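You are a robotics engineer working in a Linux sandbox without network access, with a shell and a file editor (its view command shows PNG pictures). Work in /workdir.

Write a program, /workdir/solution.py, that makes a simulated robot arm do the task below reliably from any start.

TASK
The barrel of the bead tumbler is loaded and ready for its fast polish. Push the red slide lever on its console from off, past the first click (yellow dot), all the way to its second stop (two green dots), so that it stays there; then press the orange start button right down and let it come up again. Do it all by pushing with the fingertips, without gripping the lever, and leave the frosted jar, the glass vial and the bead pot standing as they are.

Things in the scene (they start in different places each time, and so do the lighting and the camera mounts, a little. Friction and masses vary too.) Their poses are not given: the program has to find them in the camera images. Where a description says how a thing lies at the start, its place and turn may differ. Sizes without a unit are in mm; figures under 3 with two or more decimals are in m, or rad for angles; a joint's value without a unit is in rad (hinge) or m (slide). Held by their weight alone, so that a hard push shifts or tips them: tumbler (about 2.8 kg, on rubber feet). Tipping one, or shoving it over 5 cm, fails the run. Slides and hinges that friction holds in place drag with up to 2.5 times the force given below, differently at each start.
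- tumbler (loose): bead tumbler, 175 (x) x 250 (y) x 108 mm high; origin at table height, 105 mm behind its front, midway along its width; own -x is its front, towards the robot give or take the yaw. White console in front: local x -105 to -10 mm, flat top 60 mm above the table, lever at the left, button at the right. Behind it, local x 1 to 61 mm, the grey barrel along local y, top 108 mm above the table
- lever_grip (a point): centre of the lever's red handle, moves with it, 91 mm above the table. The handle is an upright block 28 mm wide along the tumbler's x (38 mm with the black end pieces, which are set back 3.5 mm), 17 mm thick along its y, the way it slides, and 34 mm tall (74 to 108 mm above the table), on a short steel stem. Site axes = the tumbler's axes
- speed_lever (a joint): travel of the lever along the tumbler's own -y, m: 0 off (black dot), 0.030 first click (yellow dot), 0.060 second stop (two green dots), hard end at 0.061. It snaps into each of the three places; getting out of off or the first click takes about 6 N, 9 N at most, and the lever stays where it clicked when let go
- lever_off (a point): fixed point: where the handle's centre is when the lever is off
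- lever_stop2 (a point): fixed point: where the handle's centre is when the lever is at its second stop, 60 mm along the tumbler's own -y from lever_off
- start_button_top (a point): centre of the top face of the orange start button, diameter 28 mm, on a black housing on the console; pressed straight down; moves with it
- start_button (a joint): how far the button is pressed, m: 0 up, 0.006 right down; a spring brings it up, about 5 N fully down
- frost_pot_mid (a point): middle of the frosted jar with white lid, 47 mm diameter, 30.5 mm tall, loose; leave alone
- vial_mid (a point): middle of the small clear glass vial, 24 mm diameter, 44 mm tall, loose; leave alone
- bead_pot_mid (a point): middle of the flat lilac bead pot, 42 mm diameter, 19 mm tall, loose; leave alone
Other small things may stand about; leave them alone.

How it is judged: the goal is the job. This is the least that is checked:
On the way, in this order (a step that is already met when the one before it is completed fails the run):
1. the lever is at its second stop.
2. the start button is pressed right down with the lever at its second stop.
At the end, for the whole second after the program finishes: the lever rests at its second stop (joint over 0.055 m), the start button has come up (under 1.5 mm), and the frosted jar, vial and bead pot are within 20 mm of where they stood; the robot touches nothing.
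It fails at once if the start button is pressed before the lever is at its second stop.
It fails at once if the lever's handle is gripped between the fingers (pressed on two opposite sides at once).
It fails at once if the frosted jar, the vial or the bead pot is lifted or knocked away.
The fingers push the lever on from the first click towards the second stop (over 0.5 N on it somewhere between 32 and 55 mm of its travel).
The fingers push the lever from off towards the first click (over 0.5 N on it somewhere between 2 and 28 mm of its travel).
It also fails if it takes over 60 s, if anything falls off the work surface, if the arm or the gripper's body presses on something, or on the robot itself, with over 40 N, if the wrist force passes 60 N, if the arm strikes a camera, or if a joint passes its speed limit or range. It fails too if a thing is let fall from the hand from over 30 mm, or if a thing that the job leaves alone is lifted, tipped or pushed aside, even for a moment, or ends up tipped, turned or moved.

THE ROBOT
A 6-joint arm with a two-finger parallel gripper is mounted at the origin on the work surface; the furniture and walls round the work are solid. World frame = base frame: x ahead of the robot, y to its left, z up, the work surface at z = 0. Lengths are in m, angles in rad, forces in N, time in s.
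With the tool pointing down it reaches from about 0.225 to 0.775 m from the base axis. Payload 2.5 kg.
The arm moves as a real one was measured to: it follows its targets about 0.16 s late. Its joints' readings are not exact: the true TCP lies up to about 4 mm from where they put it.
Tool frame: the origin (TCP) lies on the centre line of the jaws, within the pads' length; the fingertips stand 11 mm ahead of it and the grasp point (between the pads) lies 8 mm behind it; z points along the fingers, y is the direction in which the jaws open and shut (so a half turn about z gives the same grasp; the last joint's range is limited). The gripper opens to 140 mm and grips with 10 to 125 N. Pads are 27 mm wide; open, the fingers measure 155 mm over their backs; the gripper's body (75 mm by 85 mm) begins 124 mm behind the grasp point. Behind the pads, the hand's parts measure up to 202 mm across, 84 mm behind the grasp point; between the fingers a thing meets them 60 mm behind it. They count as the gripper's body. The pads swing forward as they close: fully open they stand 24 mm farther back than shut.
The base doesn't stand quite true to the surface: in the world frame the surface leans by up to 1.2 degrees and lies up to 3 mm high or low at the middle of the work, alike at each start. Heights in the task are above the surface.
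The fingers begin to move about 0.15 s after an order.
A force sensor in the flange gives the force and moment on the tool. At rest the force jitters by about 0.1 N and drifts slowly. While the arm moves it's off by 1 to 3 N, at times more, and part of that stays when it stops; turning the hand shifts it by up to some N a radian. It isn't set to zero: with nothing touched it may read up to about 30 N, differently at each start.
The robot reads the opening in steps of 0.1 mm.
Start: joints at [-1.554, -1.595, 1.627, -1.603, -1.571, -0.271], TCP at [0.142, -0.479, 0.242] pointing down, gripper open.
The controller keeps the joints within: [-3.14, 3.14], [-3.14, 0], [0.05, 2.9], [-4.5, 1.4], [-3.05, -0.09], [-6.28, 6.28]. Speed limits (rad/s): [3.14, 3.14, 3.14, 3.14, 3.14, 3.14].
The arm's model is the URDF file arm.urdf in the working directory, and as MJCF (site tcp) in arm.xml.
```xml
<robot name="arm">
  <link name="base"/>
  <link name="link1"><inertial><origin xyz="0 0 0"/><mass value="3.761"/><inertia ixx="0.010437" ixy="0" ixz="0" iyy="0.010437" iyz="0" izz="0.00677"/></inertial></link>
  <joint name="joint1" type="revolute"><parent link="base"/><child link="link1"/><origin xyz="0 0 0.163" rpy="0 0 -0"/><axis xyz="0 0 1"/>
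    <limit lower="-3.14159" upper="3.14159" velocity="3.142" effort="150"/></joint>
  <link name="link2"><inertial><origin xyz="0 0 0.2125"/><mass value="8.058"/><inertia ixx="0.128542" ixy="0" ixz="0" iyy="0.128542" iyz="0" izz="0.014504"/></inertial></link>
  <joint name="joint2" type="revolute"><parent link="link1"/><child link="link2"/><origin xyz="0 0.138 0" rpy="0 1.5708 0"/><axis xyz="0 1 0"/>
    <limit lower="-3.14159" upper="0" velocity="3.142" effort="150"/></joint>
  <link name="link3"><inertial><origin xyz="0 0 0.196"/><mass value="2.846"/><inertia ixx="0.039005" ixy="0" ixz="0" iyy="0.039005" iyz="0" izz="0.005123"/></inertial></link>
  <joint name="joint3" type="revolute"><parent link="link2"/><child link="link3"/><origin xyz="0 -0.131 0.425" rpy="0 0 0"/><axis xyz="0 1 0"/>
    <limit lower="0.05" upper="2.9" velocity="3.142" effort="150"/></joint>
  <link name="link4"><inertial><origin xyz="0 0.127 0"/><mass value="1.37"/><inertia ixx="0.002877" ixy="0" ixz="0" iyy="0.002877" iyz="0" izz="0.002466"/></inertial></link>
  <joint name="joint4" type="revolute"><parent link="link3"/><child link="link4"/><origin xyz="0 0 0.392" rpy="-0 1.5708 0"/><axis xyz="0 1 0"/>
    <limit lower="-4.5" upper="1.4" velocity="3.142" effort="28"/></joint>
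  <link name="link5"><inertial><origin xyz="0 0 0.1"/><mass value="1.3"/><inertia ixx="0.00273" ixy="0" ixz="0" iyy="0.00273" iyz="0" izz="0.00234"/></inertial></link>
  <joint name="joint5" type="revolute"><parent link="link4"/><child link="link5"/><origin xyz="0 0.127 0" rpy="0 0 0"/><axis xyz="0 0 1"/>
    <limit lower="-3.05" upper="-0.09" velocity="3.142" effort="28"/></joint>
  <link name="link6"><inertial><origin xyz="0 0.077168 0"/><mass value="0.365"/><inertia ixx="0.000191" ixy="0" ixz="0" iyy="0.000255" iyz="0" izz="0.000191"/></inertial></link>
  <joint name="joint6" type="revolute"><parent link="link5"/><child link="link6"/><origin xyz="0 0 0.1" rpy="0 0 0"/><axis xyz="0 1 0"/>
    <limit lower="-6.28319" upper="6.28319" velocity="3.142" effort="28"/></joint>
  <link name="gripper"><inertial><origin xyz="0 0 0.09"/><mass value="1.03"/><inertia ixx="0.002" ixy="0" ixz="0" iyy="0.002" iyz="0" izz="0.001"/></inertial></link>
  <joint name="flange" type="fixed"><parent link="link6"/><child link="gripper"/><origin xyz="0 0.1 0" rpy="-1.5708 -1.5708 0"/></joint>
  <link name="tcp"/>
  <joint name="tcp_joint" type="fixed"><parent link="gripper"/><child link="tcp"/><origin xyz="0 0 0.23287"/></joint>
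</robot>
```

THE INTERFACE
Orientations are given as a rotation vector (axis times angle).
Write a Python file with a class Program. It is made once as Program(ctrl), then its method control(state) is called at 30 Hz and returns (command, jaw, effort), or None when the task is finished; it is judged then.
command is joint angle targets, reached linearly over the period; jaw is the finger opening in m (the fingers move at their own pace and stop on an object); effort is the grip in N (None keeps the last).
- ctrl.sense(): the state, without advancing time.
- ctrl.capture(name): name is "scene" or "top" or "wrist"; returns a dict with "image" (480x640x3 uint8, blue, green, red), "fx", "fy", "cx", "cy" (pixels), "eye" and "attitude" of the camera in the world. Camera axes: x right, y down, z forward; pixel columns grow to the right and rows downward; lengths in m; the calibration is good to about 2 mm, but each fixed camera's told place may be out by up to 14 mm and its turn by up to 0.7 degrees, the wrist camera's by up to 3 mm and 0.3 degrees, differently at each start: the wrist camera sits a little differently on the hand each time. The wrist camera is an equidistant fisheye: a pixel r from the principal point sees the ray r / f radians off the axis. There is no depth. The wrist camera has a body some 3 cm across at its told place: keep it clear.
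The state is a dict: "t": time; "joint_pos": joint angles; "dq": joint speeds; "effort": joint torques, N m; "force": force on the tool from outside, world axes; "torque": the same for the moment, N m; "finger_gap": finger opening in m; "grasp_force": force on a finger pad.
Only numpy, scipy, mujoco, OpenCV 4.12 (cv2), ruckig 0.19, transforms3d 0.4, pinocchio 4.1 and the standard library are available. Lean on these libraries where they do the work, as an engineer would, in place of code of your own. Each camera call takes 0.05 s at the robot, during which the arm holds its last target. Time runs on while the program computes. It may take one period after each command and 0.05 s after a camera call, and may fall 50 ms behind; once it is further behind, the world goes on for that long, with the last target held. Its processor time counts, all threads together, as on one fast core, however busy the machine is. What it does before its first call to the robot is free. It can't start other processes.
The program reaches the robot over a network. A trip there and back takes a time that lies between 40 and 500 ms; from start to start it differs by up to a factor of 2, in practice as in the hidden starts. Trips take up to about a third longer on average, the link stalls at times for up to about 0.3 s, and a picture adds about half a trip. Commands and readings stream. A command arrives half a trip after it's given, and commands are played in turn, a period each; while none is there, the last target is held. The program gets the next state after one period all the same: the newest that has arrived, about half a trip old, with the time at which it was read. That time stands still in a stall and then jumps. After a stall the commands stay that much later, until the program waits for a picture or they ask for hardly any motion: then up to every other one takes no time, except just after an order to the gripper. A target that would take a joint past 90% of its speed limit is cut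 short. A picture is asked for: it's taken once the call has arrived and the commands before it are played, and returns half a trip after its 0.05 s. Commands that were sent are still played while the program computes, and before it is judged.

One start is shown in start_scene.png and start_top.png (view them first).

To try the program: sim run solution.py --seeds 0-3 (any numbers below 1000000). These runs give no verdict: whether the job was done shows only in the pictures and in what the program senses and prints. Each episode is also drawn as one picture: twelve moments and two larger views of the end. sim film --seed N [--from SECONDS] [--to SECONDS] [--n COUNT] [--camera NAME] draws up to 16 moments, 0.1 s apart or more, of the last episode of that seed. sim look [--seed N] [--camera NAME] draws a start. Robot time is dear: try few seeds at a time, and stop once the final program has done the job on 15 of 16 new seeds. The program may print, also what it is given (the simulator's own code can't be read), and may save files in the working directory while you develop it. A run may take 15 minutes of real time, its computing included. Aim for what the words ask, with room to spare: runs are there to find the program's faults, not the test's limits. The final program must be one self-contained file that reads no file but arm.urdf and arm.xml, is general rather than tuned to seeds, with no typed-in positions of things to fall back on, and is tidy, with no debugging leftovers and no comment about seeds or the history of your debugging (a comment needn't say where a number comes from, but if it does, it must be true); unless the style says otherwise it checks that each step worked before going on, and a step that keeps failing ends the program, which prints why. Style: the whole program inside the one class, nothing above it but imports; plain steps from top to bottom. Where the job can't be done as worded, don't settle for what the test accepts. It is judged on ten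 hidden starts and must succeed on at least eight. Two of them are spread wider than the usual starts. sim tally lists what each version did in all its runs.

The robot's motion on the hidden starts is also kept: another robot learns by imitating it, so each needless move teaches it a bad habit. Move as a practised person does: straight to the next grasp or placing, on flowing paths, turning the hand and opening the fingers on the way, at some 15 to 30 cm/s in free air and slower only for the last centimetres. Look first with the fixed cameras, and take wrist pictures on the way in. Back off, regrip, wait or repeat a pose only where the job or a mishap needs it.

View /workdir/start_scene.png

View /workdir/start_top.png

```bash
cd /workdir; ls -la; cat arm.xml; sim --help; sim run --help; sim look --help; sim film --help; nproc
```

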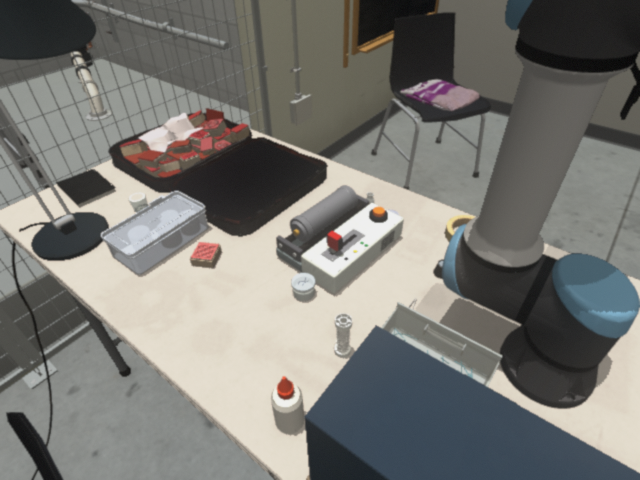

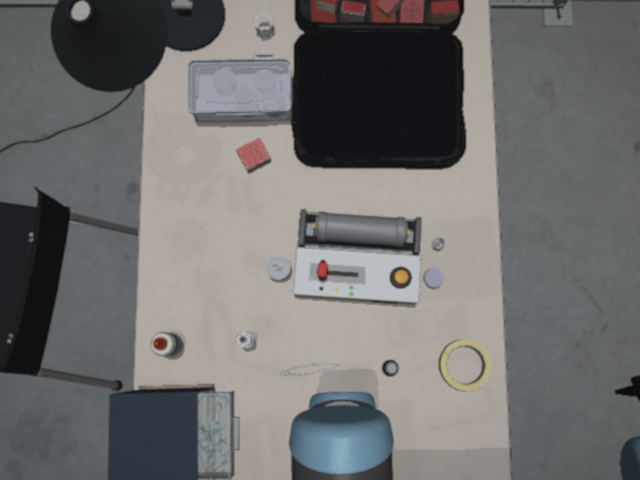

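```text
total 748
drwxr-xr-x  3 agent agent   4096 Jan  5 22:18 .
drwxr-xr-x 23 root  root    4096 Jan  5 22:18 ..
-rw-r--r--  1 agent agent   2854 Jan  1  1970 arm.urdf
-rw-r--r--  1 agent agent   1910 Jan  1  1970 arm.xml
drwxr-xr-x  2 agent agent   4096 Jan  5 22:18 pics
-rw-r--r--  1 agent agent 397018 Jan  1  1970 start_scene.png
-rw-r--r--  1 agent agent 345019 Jan  1  1970 start_top.png
<mujoco model="arm">
  <compiler angle="radian" eulerseq="XYZ"/>
  <worldbody>
    <body name="link1" pos="0 0 0.163" euler="0 0 -0">
      <joint name="joint1" axis="0 0 1" range="-3.14159 3.14159" armature="2.92"/>
      <inertial pos="0 0 0" mass="3.761" fullinertia="0.010437 0.010437 0.00677 0 0 0"/>
      <body name="link2" pos="0 0.138 0" euler="0 1.5708 0">
        <joint name="joint2" axis="0 1 0" range="-3.14159 0" armature="2.93"/>
        <inertial pos="0 0 0.2125" mass="8.058" fullinertia="0.128542 0.128542 0.014504 0 0 0"/>
        <body name="link3" pos="0 -0.131 0.425" euler="0 0 0">
          <joint name="joint3" axis="0 1 0" range="0.05 2.9" armature="2.59"/>
          <inertial pos="0 0 0.196" mass="2.846" fullinertia="0.039005 0.039005 0.005123 0 0 0"/>
          <body name="link4" pos="0 0 0.392" euler="-0 1.5708 0">
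            <joint name="joint4" axis="0 1 0" range="-4.5 1.4" armature="0.304"/>
            <inertial pos="0 0.127 0" mass="1.37" fullinertia="0.002877 0.002877 0.002466 0 0 0"/>
            <body name="link5" pos="0 0.127 0" euler="0 0 0">
              <joint name="joint5" axis="0 0 1" range="-3.05 -0.09" armature="0.299"/>
              <inertial pos="0 0 0.1" mass="1.3" fullinertia="0.00273 0.00273 0.00234 0 0 0"/>
              <body name="link6" pos="0 0 0.1" euler="0 0 0">
                <joint name="joint6" axis="0 1 0" range="-6.28319 6.28319" armature="0.292"/>
                <inertial pos="0 0.077168 0" mass="0.365" fullinertia="0.000191 0.000255 0.000191 0 0 0"/>
                <body name="gripper" pos="0 0.1 0" euler="-1.5708 -1.5708 0">
                  <inertial pos="0 0 0.090" mass="1.03" diaginertia="0.002 0.002 0.001"/>
                  <site name="tcp" pos="0 0 0.23287"/>
                </body>
              </body>
            </body>
          </body>
        </body>
      </body>
    </body>
  </worldbody>
</mujoco>usage: sim [-h] {run,look,film,tally} ...

positional arguments:
  {run,look,film,tally}

options:
  -h, --help            show this help message and exit
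usage: sim run [-h] [--seeds SEEDS] [--film] program

positional arguments:
  program

options:
  -h, --help     show this help message and exit
  --seeds SEEDS
  --film
usage: sim look [-h] [--seed SEED] [--camera CAMERA]

options:
  -h, --help       show this help message and exit
  --seed SEED
  --camera CAMERA
usage: sim film [-h] [--seed SEED] [--from START] [--to STOP] [--n N]
                [--camera CAMERA]

options:
  -h, --help       show this help message and exit
  --seed SEED
  --from START
  --to STOP
  --n N
  --camera CAMERA
4
```

```bash
cd /workdir; for s in 0 1 2 3 4 5 6 7 8 9 10 11; do sim look --seed $s --camera top; done; sim look --seed 1 --camera wrist;sim look --seed 1; ls pics
```

```text
picture: /workdir/pics/look_1.png
picture: /workdir/pics/look_2.png
picture: /workdir/pics/look_3.png
picture: /workdir/pics/look_4.png
picture: /workdir/pics/look_5.png
picture: /workdir/pics/look_6.png
picture: /workdir/pics/look_7.png
picture: /workdir/pics/look_8.png
picture: /workdir/pics/look_9.png
picture: /workdir/pics/look_10.png
picture: /workdir/pics/look_11.png
picture: /workdir/pics/look_12.png
picture: /workdir/pics/look_13.png
picture: /workdir/pics/look_14.png
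look_1.png
look_10.png
look_11.png
look_12.png
look_13.png
look_14.png
look_2.png
look_3.png
look_4.png
look_5.png
look_6.png
look_7.png
look_8.png
look_9.png
```

```bash
cd /workdir; python3 -c "
import cv2,numpy as np
I=[cv2.imread(f'pics/look_{i}.png') for i in range(1,15)]
print([i.shape for i in I])
cv2.imwrite('m.png',np.vstack([np.hstack(I[r*3:r*3+3]) for r in range(4)]))"
```

View /workdir/m.png

View /workdir/pics/look_13.png

View /workdir/pics/look_14.png

```text
[(480, 640, 3), (480, 640, 3), (480, 640, 3), (480, 640, 3), (480, 640, 3), (480, 640, 3), (480, 640, 3), (480, 640, 3), (480, 640, 3), (480, 640, 3), (480, 640, 3), (480, 640, 3), (480, 640, 3), (480, 640, 3)]
```

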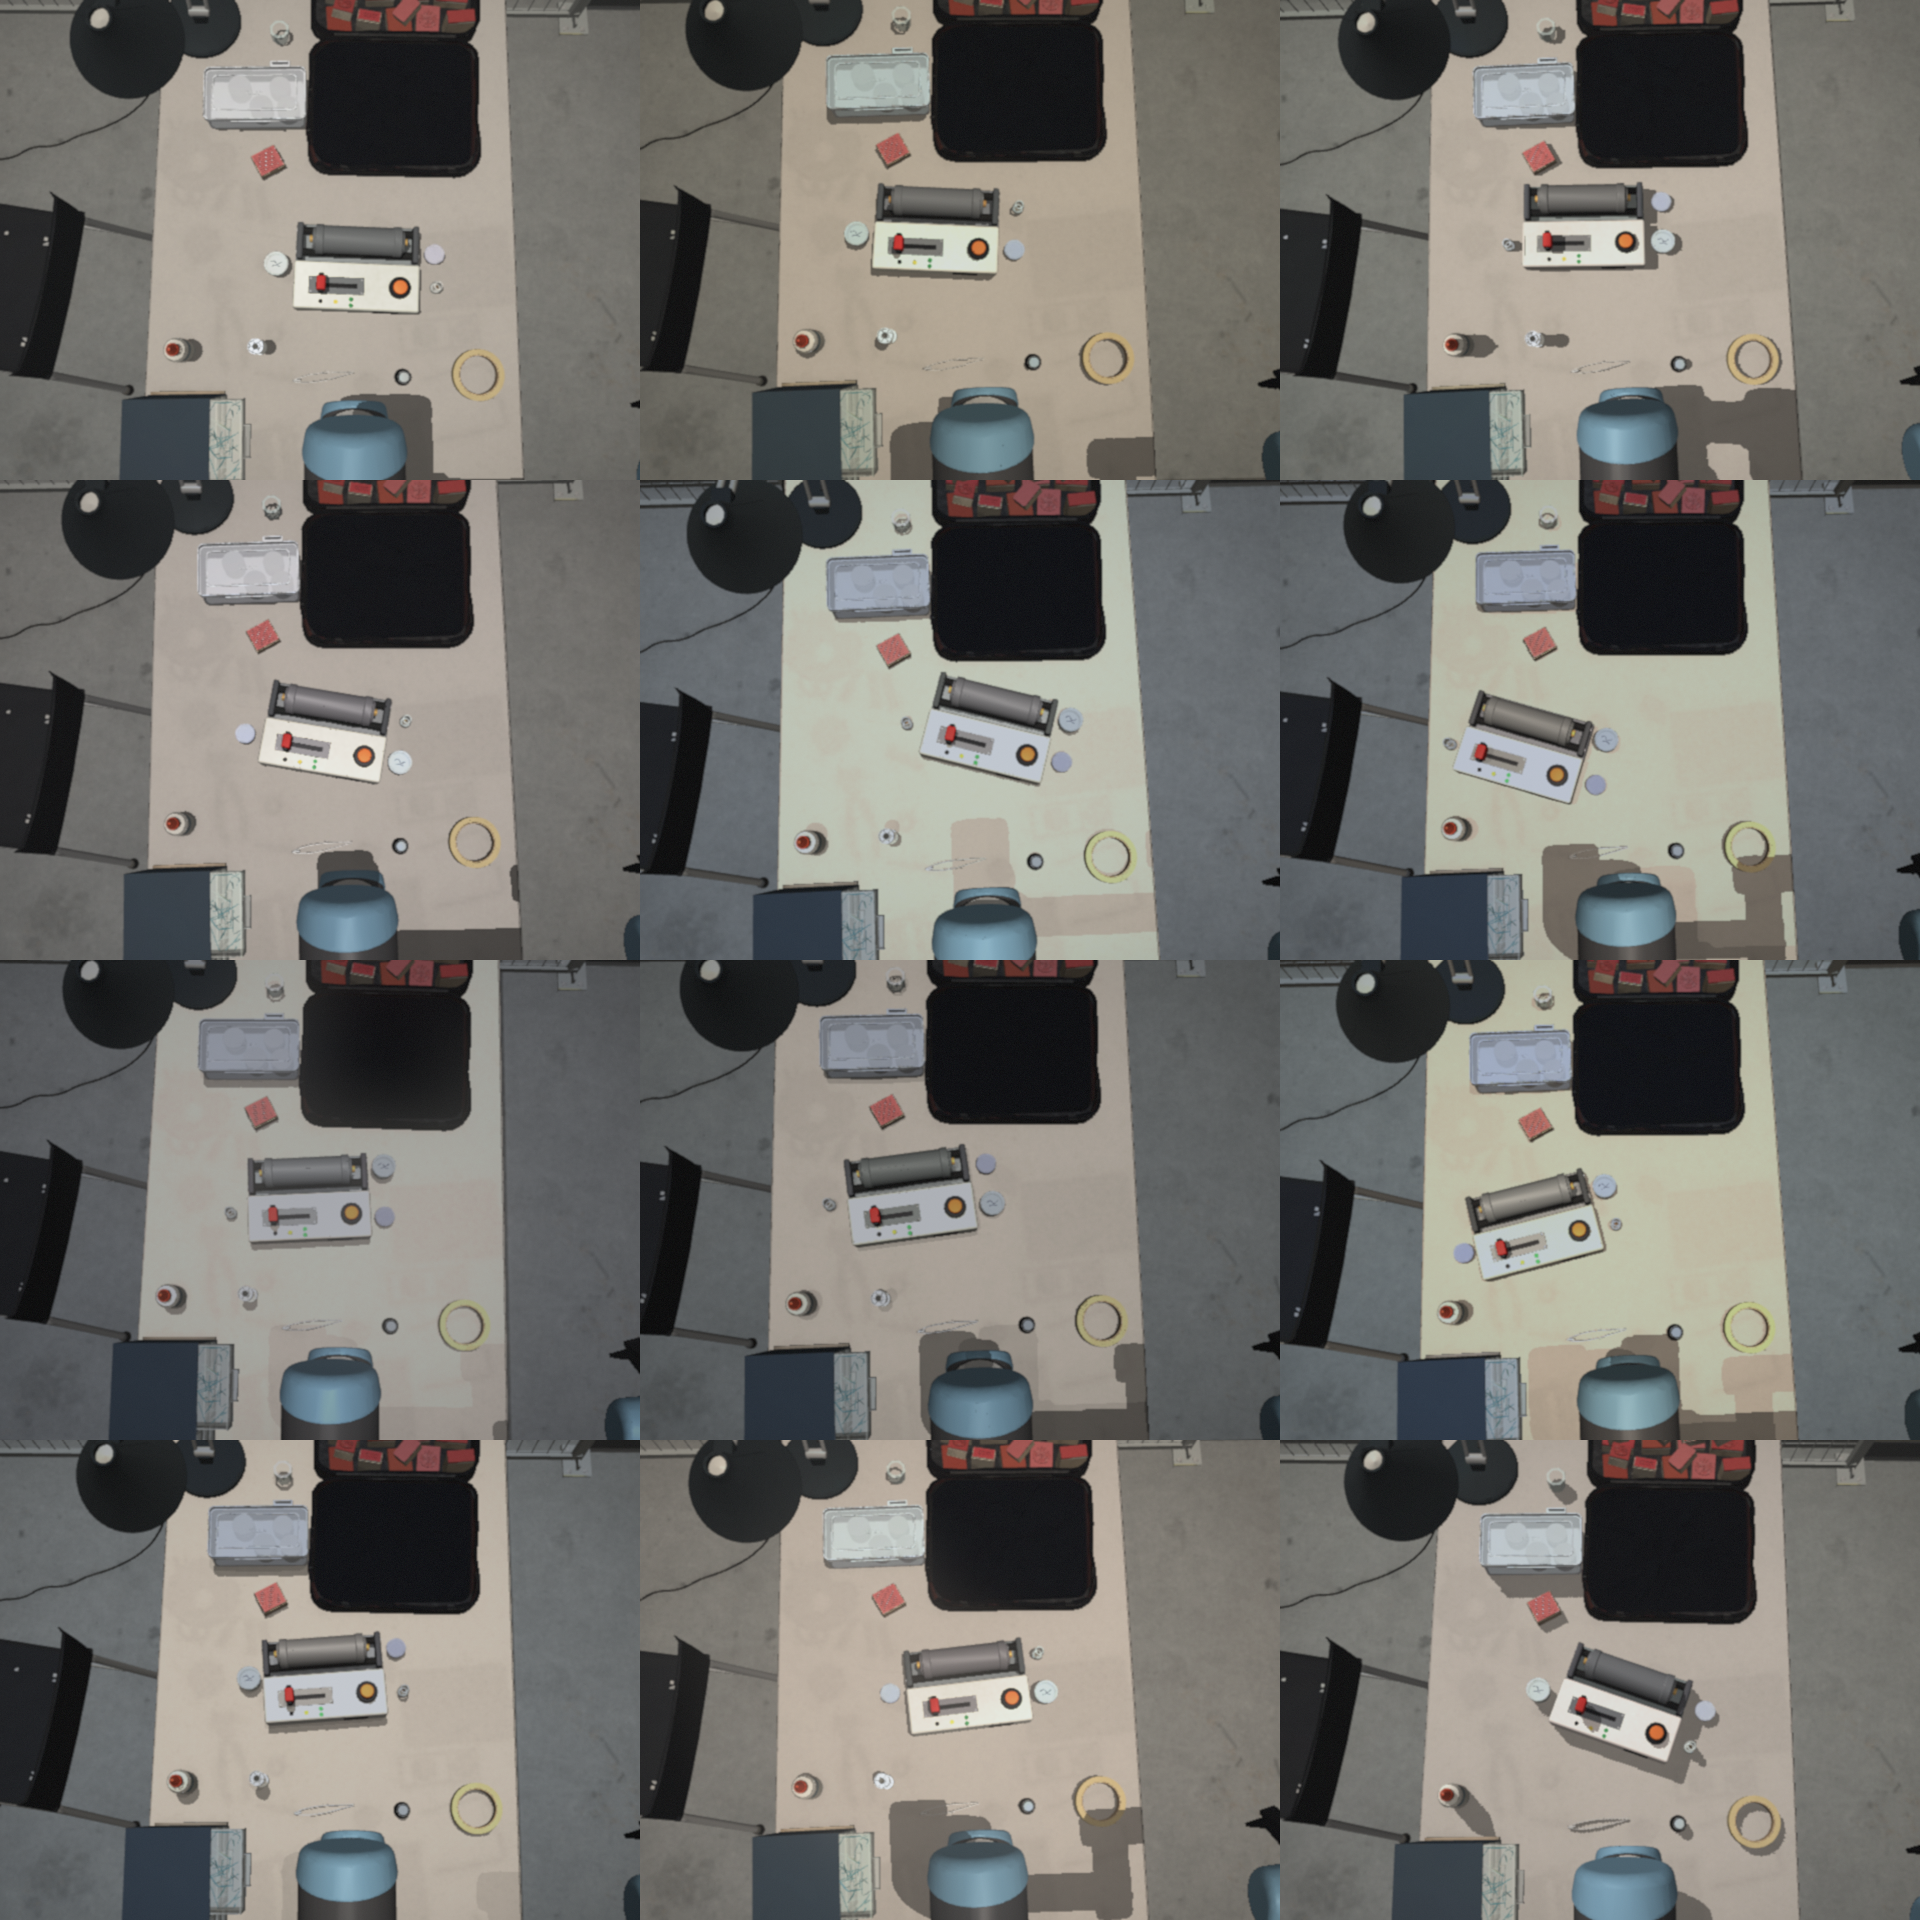

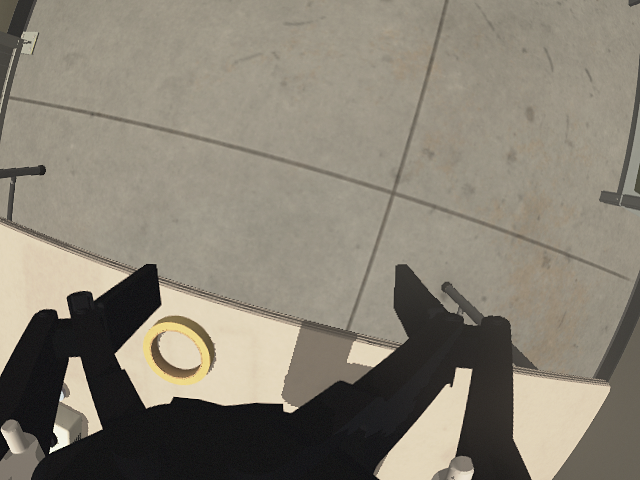

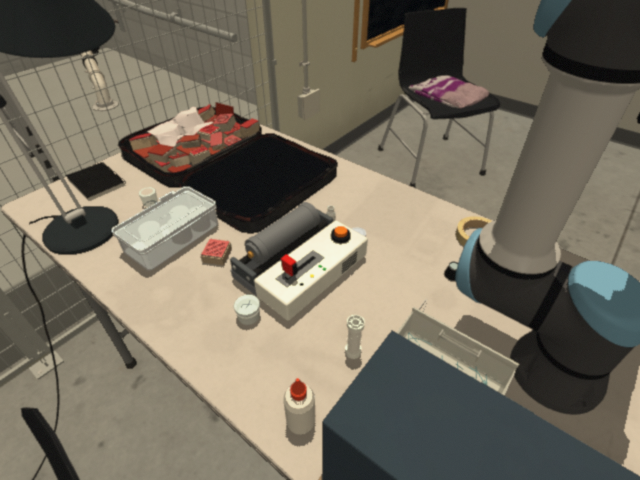

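```bash
cd /workdir; mkdir -p d; cat > p0.py <<'E'
import numpy as np, pickle, time
class Program:
    def __init__(s,c): s.c=c; s.n=0
    def control(s,st):
        print(st)
        D={}
        for n in ('top','scene','wrist'):
            D[n]=s.c.capture(n); print(n,s.c.sense()['t'],{k:v for k,v in D[n].items() if k!='image'})
        D['st']=st
        pickle.dump(D,open('d/p0_%d.pkl'%(time.time()*1000),'wb'))
        return None
E
sim run p0.py --seeds 0-1; ls d; python3 -c "
import mujoco,numpy as np,pickle,glob
from scipy.spatial.transform import Rotation as R
np.set_printoptions(precision=4,suppress=True)
m=mujoco.MjModel.from_xml_path('arm.xml');d=mujoco.MjData(m)
for f in sorted(glob.glob('d/p0*')):
  D=pickle.load(open(f,'rb'));d.qpos[:]=D['st']['joint_pos'];mujoco.mj_kinematics(m,d)
  p=d.site_xpos[0];M=d.site_xmat[0].reshape(3,3);print(p,M)
  w=D['wrist'];print(M.T@(w['eye']-p),M.T@R.from_rotvec(w['attitude']).as_matrix())
"
```

```text
seed 0: ran (2.33 s)
  peaks (forces smoothed over 0.04 s; joint_speed as a share of its limit): {'wrist_N': 0.02, 'joint_speed': 0.0}
  printed:
    {'t': 0.0, 'joint_pos': array([-1.554324, -1.594512,  1.627248, -1.603488, -1.5708  , -0.271368]), 'dq': array([ 1.61861296e-03, -8.34624471e-04, -2.97687838e-03, -1.36437841e-03,
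           -2.04694061e-03,  3.93082840e-05]), 'effort': array([-9.46575692e-02, -2.19092305e+01, -2.37466064e+01, -2.68406655e+00,
            3.23245600e-03,  5.73356446e-03]), 'force': array([  9.74656102,  18.89667487, -31.6623773 ]), 'torque': array([ 0.64785643, -0.02847274,  0.1838912 ]), 'grasp_force': 0.0, 'finger_gap': 0.13997400000000002}
    top 0.2333 {'fx': 670.6865137691855, 'fy': 670.6865137691855, 'cx': 327.99659875082097, 'cy': 256.22135243452954, 'eye': array([0.28450104, 0.03816887, 1.38596893]), 'attitude': array([-2.1333059 ,  2.14150231, -0.15376336])}
    scene 0.5917 {'fx': 411.72593503656157, 'fy': 411.72593503656157, 'cx': 320.5365917473808, 'cy': 237.49046462372198, 'eye': array([0.07423905, 0.51821871, 0.67382518]), 'attitude': array([-0.79567929,  2.54925476, -1.08350741])}
    wrist 0.925 {'fx': 371.64829954431775, 'fy': 371.64829954431775, 'cx': 314.16577992769663, 'cy': 237.23449935747448, 'eye': array([ 0.14212002, -0.55552252,  0.45401071]), 'attitude': array([ 0.44408013, -3.06058513, -0.33445607])}
seed 1: ran (1.97 s)
  peaks (forces smoothed over 0.04 s; joint_speed as a share of its limit): {'wrist_N': 0.02, 'joint_speed': 0.0}
  printed:
    {'t': 0.0, 'joint_pos': array([-1.5543  , -1.594488,  1.6272  , -1.603524, -1.570788, -0.271284]), 'dq': array([-0.00038057,  0.00057466, -0.00255049, -0.0002815 ,  0.00351616,
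            0.00256182]), 'effort': array([-9.14920190e-02, -2.19283726e+01, -2.37393816e+01, -2.68189868e+00,
            1.93633956e-02,  1.34882968e-02]), 'force': array([  2.85927737, -17.89797541,  -8.16142143]), 'torque': array([ 0.05982403, -0.00591434,  0.05445662]), 'grasp_force': 0.0, 'finger_gap': 0.13997400000000002}
    top 0.1667 {'fx': 670.6865137691855, 'fy': 670.6865137691855, 'cx': 327.99659875082097, 'cy': 256.22135243452954, 'eye': array([0.27434277, 0.03062079, 1.37508491]), 'attitude': array([-2.12817054,  2.17049325, -0.12701851])}
    scene 0.375 {'fx': 411.72593503656157, 'fy': 411.72593503656157, 'cx': 320.5365917473808, 'cy': 237.49046462372198, 'eye': array([0.09385285, 0.53899579, 0.66899415]), 'attitude': array([-0.87862017,  2.50833317, -1.07518563])}
    wrist 0.6167 {'fx': 371.64829954431775, 'fy': 371.64829954431775, 'cx': 314.16577992769663, 'cy': 237.23449935747448, 'eye': array([ 0.14212324, -0.55552187,  0.45401288]), 'attitude': array([ 0.44407979, -3.06058508, -0.33445553])}
2 run
p0_1799188145469.pkl
p0_1799188145716.pkl
[ 0.1419 -0.4795  0.2422] [[ 0.2838 -0.9589  0.    ]
 [-0.9589 -0.2838 -0.    ]
 [ 0.     -0.     -1.    ]]
[ 0.073   0.0214 -0.2118] [[ 0.0004 -0.9764 -0.2159]
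 [ 1.      0.0004 -0.0002]
 [ 0.0003 -0.2159  0.9764]]
[ 0.1419 -0.4794  0.2422] [[ 0.2839 -0.9589 -0.    ]
 [-0.9589 -0.2839  0.0001]
 [-0.0001 -0.     -1.    ]]
[ 0.073   0.0214 -0.2118] [[ 0.0003 -0.9764 -0.2159]
 [ 1.      0.0004 -0.0002]
 [ 0.0003 -0.2159  0.9764]]
```

```bash
cd /workdir; cat > a.py <<'E'
import cv2,numpy as np,pickle,glob
from scipy.spatial.transform import Rotation as R
np.set_printoptions(precision=4,suppress=True)
Ds=[pickle.load(open(f,'rb')) for f in sorted(glob.glob('d/p0*'))]
def hit(c,uv,z):
    r=R.from_rotvec(c['attitude']).apply([(uv[0]-c['cx'])/c['fx'],(uv[1]-c['cy'])/c['fy'],1]);return c['eye']+r*(z-c['eye'][2])/r[2]
ims=[D['top'] for D in Ds]+[dict(Ds[0]['top'],image=cv2.imread(f'pics/look_{i}.png')) for i in range(1,13)]
out=[]
for c in ims:
    h=cv2.cvtColor(c['image'],cv2.COLOR_BGR2HSV);H=(h[...,0].astype(int)+30)%180-30
    m=((H<30)&(H>-12)&(h[...,1]>110)&(h[...,2]>70)).astype(np.uint8)
    n,l,s,ce=cv2.connectedComponentsWithStats(m);print()
    P=[]
    for i in range(1,n):
        if s[i,4]>40 and 190<ce[i,1]<330: print(s[i,4],ce[i],np.median(H[l==i]),np.median(h[l==i],0)[1:],hit(c,ce[i],.108 if np.median(H[l==i])<5 else .078));P.append(ce[i])
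    u,v=np.mean(P,0).astype(int);out.append(cv2.resize(c['image'][v-70:v+50,u-80:u+80],None,fx=3,fy=3,interpolation=cv2.INTER_CUBIC))
cv2.imwrite('m.png',np.vstack([np.hstack(out[r*3:r*3+3]) for r in range(3)]))
E
python3 a.py
```

View /workdir/m.png

```text

147 [258.1293 242.3197] 1.0 [186. 185.] [0.4686 0.1763 0.108 ]
194 [338.2887 247.366 ] 11.0 [175. 200.] [0.46   0.0231 0.078 ]

141 [320.6879 282.1773] 1.0 [179. 190.] [0.4315 0.0642 0.108 ]
207 [399.913  286.7246] 11.0 [173. 223.] [ 0.4253 -0.0903  0.078 ]

141 [320.7021 282.078 ] 1.0 [179. 190.] [0.3899 0.058  0.108 ]
207 [399.9758 286.6715] 11.0 [172. 223.] [ 0.3807 -0.0947  0.078 ]

146 [258.1233 242.3767] 1.0 [186.  184.5] [0.4685 0.1763 0.108 ]
194 [338.2887 247.366 ] 11.0 [175.  199.5] [0.46   0.0231 0.078 ]

123 [266.9431 239.5041] 1.0 [177. 185.] [0.4737 0.1594 0.108 ]
189 [345.037  240.3333] 12.0 [175. 212.] [0.4736 0.0096 0.078 ]

129 [286.5116 260.5504] 1.0 [174. 184.] [0.4324 0.1224 0.108 ]
177 [364. 275.] 11.0 [166. 227.] [ 0.4048 -0.0257  0.078 ]

135 [310.2148 253.3259] 1.0 [171. 180.] [0.4453 0.077  0.108 ]
184 [387.0978 273.8478] 17.0 [158.  182.5] [ 0.4061 -0.0706  0.078 ]

139 [200.4173 271.3453] 1.0 [176. 173.] [0.415  0.2866 0.108 ]
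175 [276.3086 294.1943] 17.0 [156. 178.] [0.3708 0.145  0.078 ]

110 [272.7364 253.9364] 1.0 [143. 159.] [0.4456 0.1485 0.108 ]
143 [351.0909 252.1049] 19.0 [131. 163.] [ 0.4501 -0.0017  0.078 ]

180 [314.6333 245.55  ] 17.0 [159.  164.5] [0.4645 0.0692 0.078 ]
138 [234.4348 254.7899] 1.0 [171.  160.5] [0.4455 0.2217 0.108 ]

176 [298.6648 269.2273] 18.5 [156. 184.] [0.4186 0.1011 0.078 ]
143 [220.965  287.6923] 2.0 [170. 180.] [0.383  0.2474 0.108 ]

172 [366.7267 250.4535] 18.0 [145. 187.] [ 0.4528 -0.0323  0.078 ]
118 [288.8475 254.3475] 1.0 [171.  179.5] [0.4442 0.1178 0.108 ]

169 [371.4734 257.2604] 11.0 [157. 223.] [ 0.4392 -0.0412  0.078 ]
122 [294.1393 264.9098] 1.0 [157.  194.5] [0.4237 0.1079 0.108 ]

132 [300.6667 264.3182] 1.0 [182. 168.] [0.4246 0.0955 0.108 ]
196 [375.9592 292.0102] 10.0 [180. 202.] [ 0.3712 -0.048   0.078 ]
```

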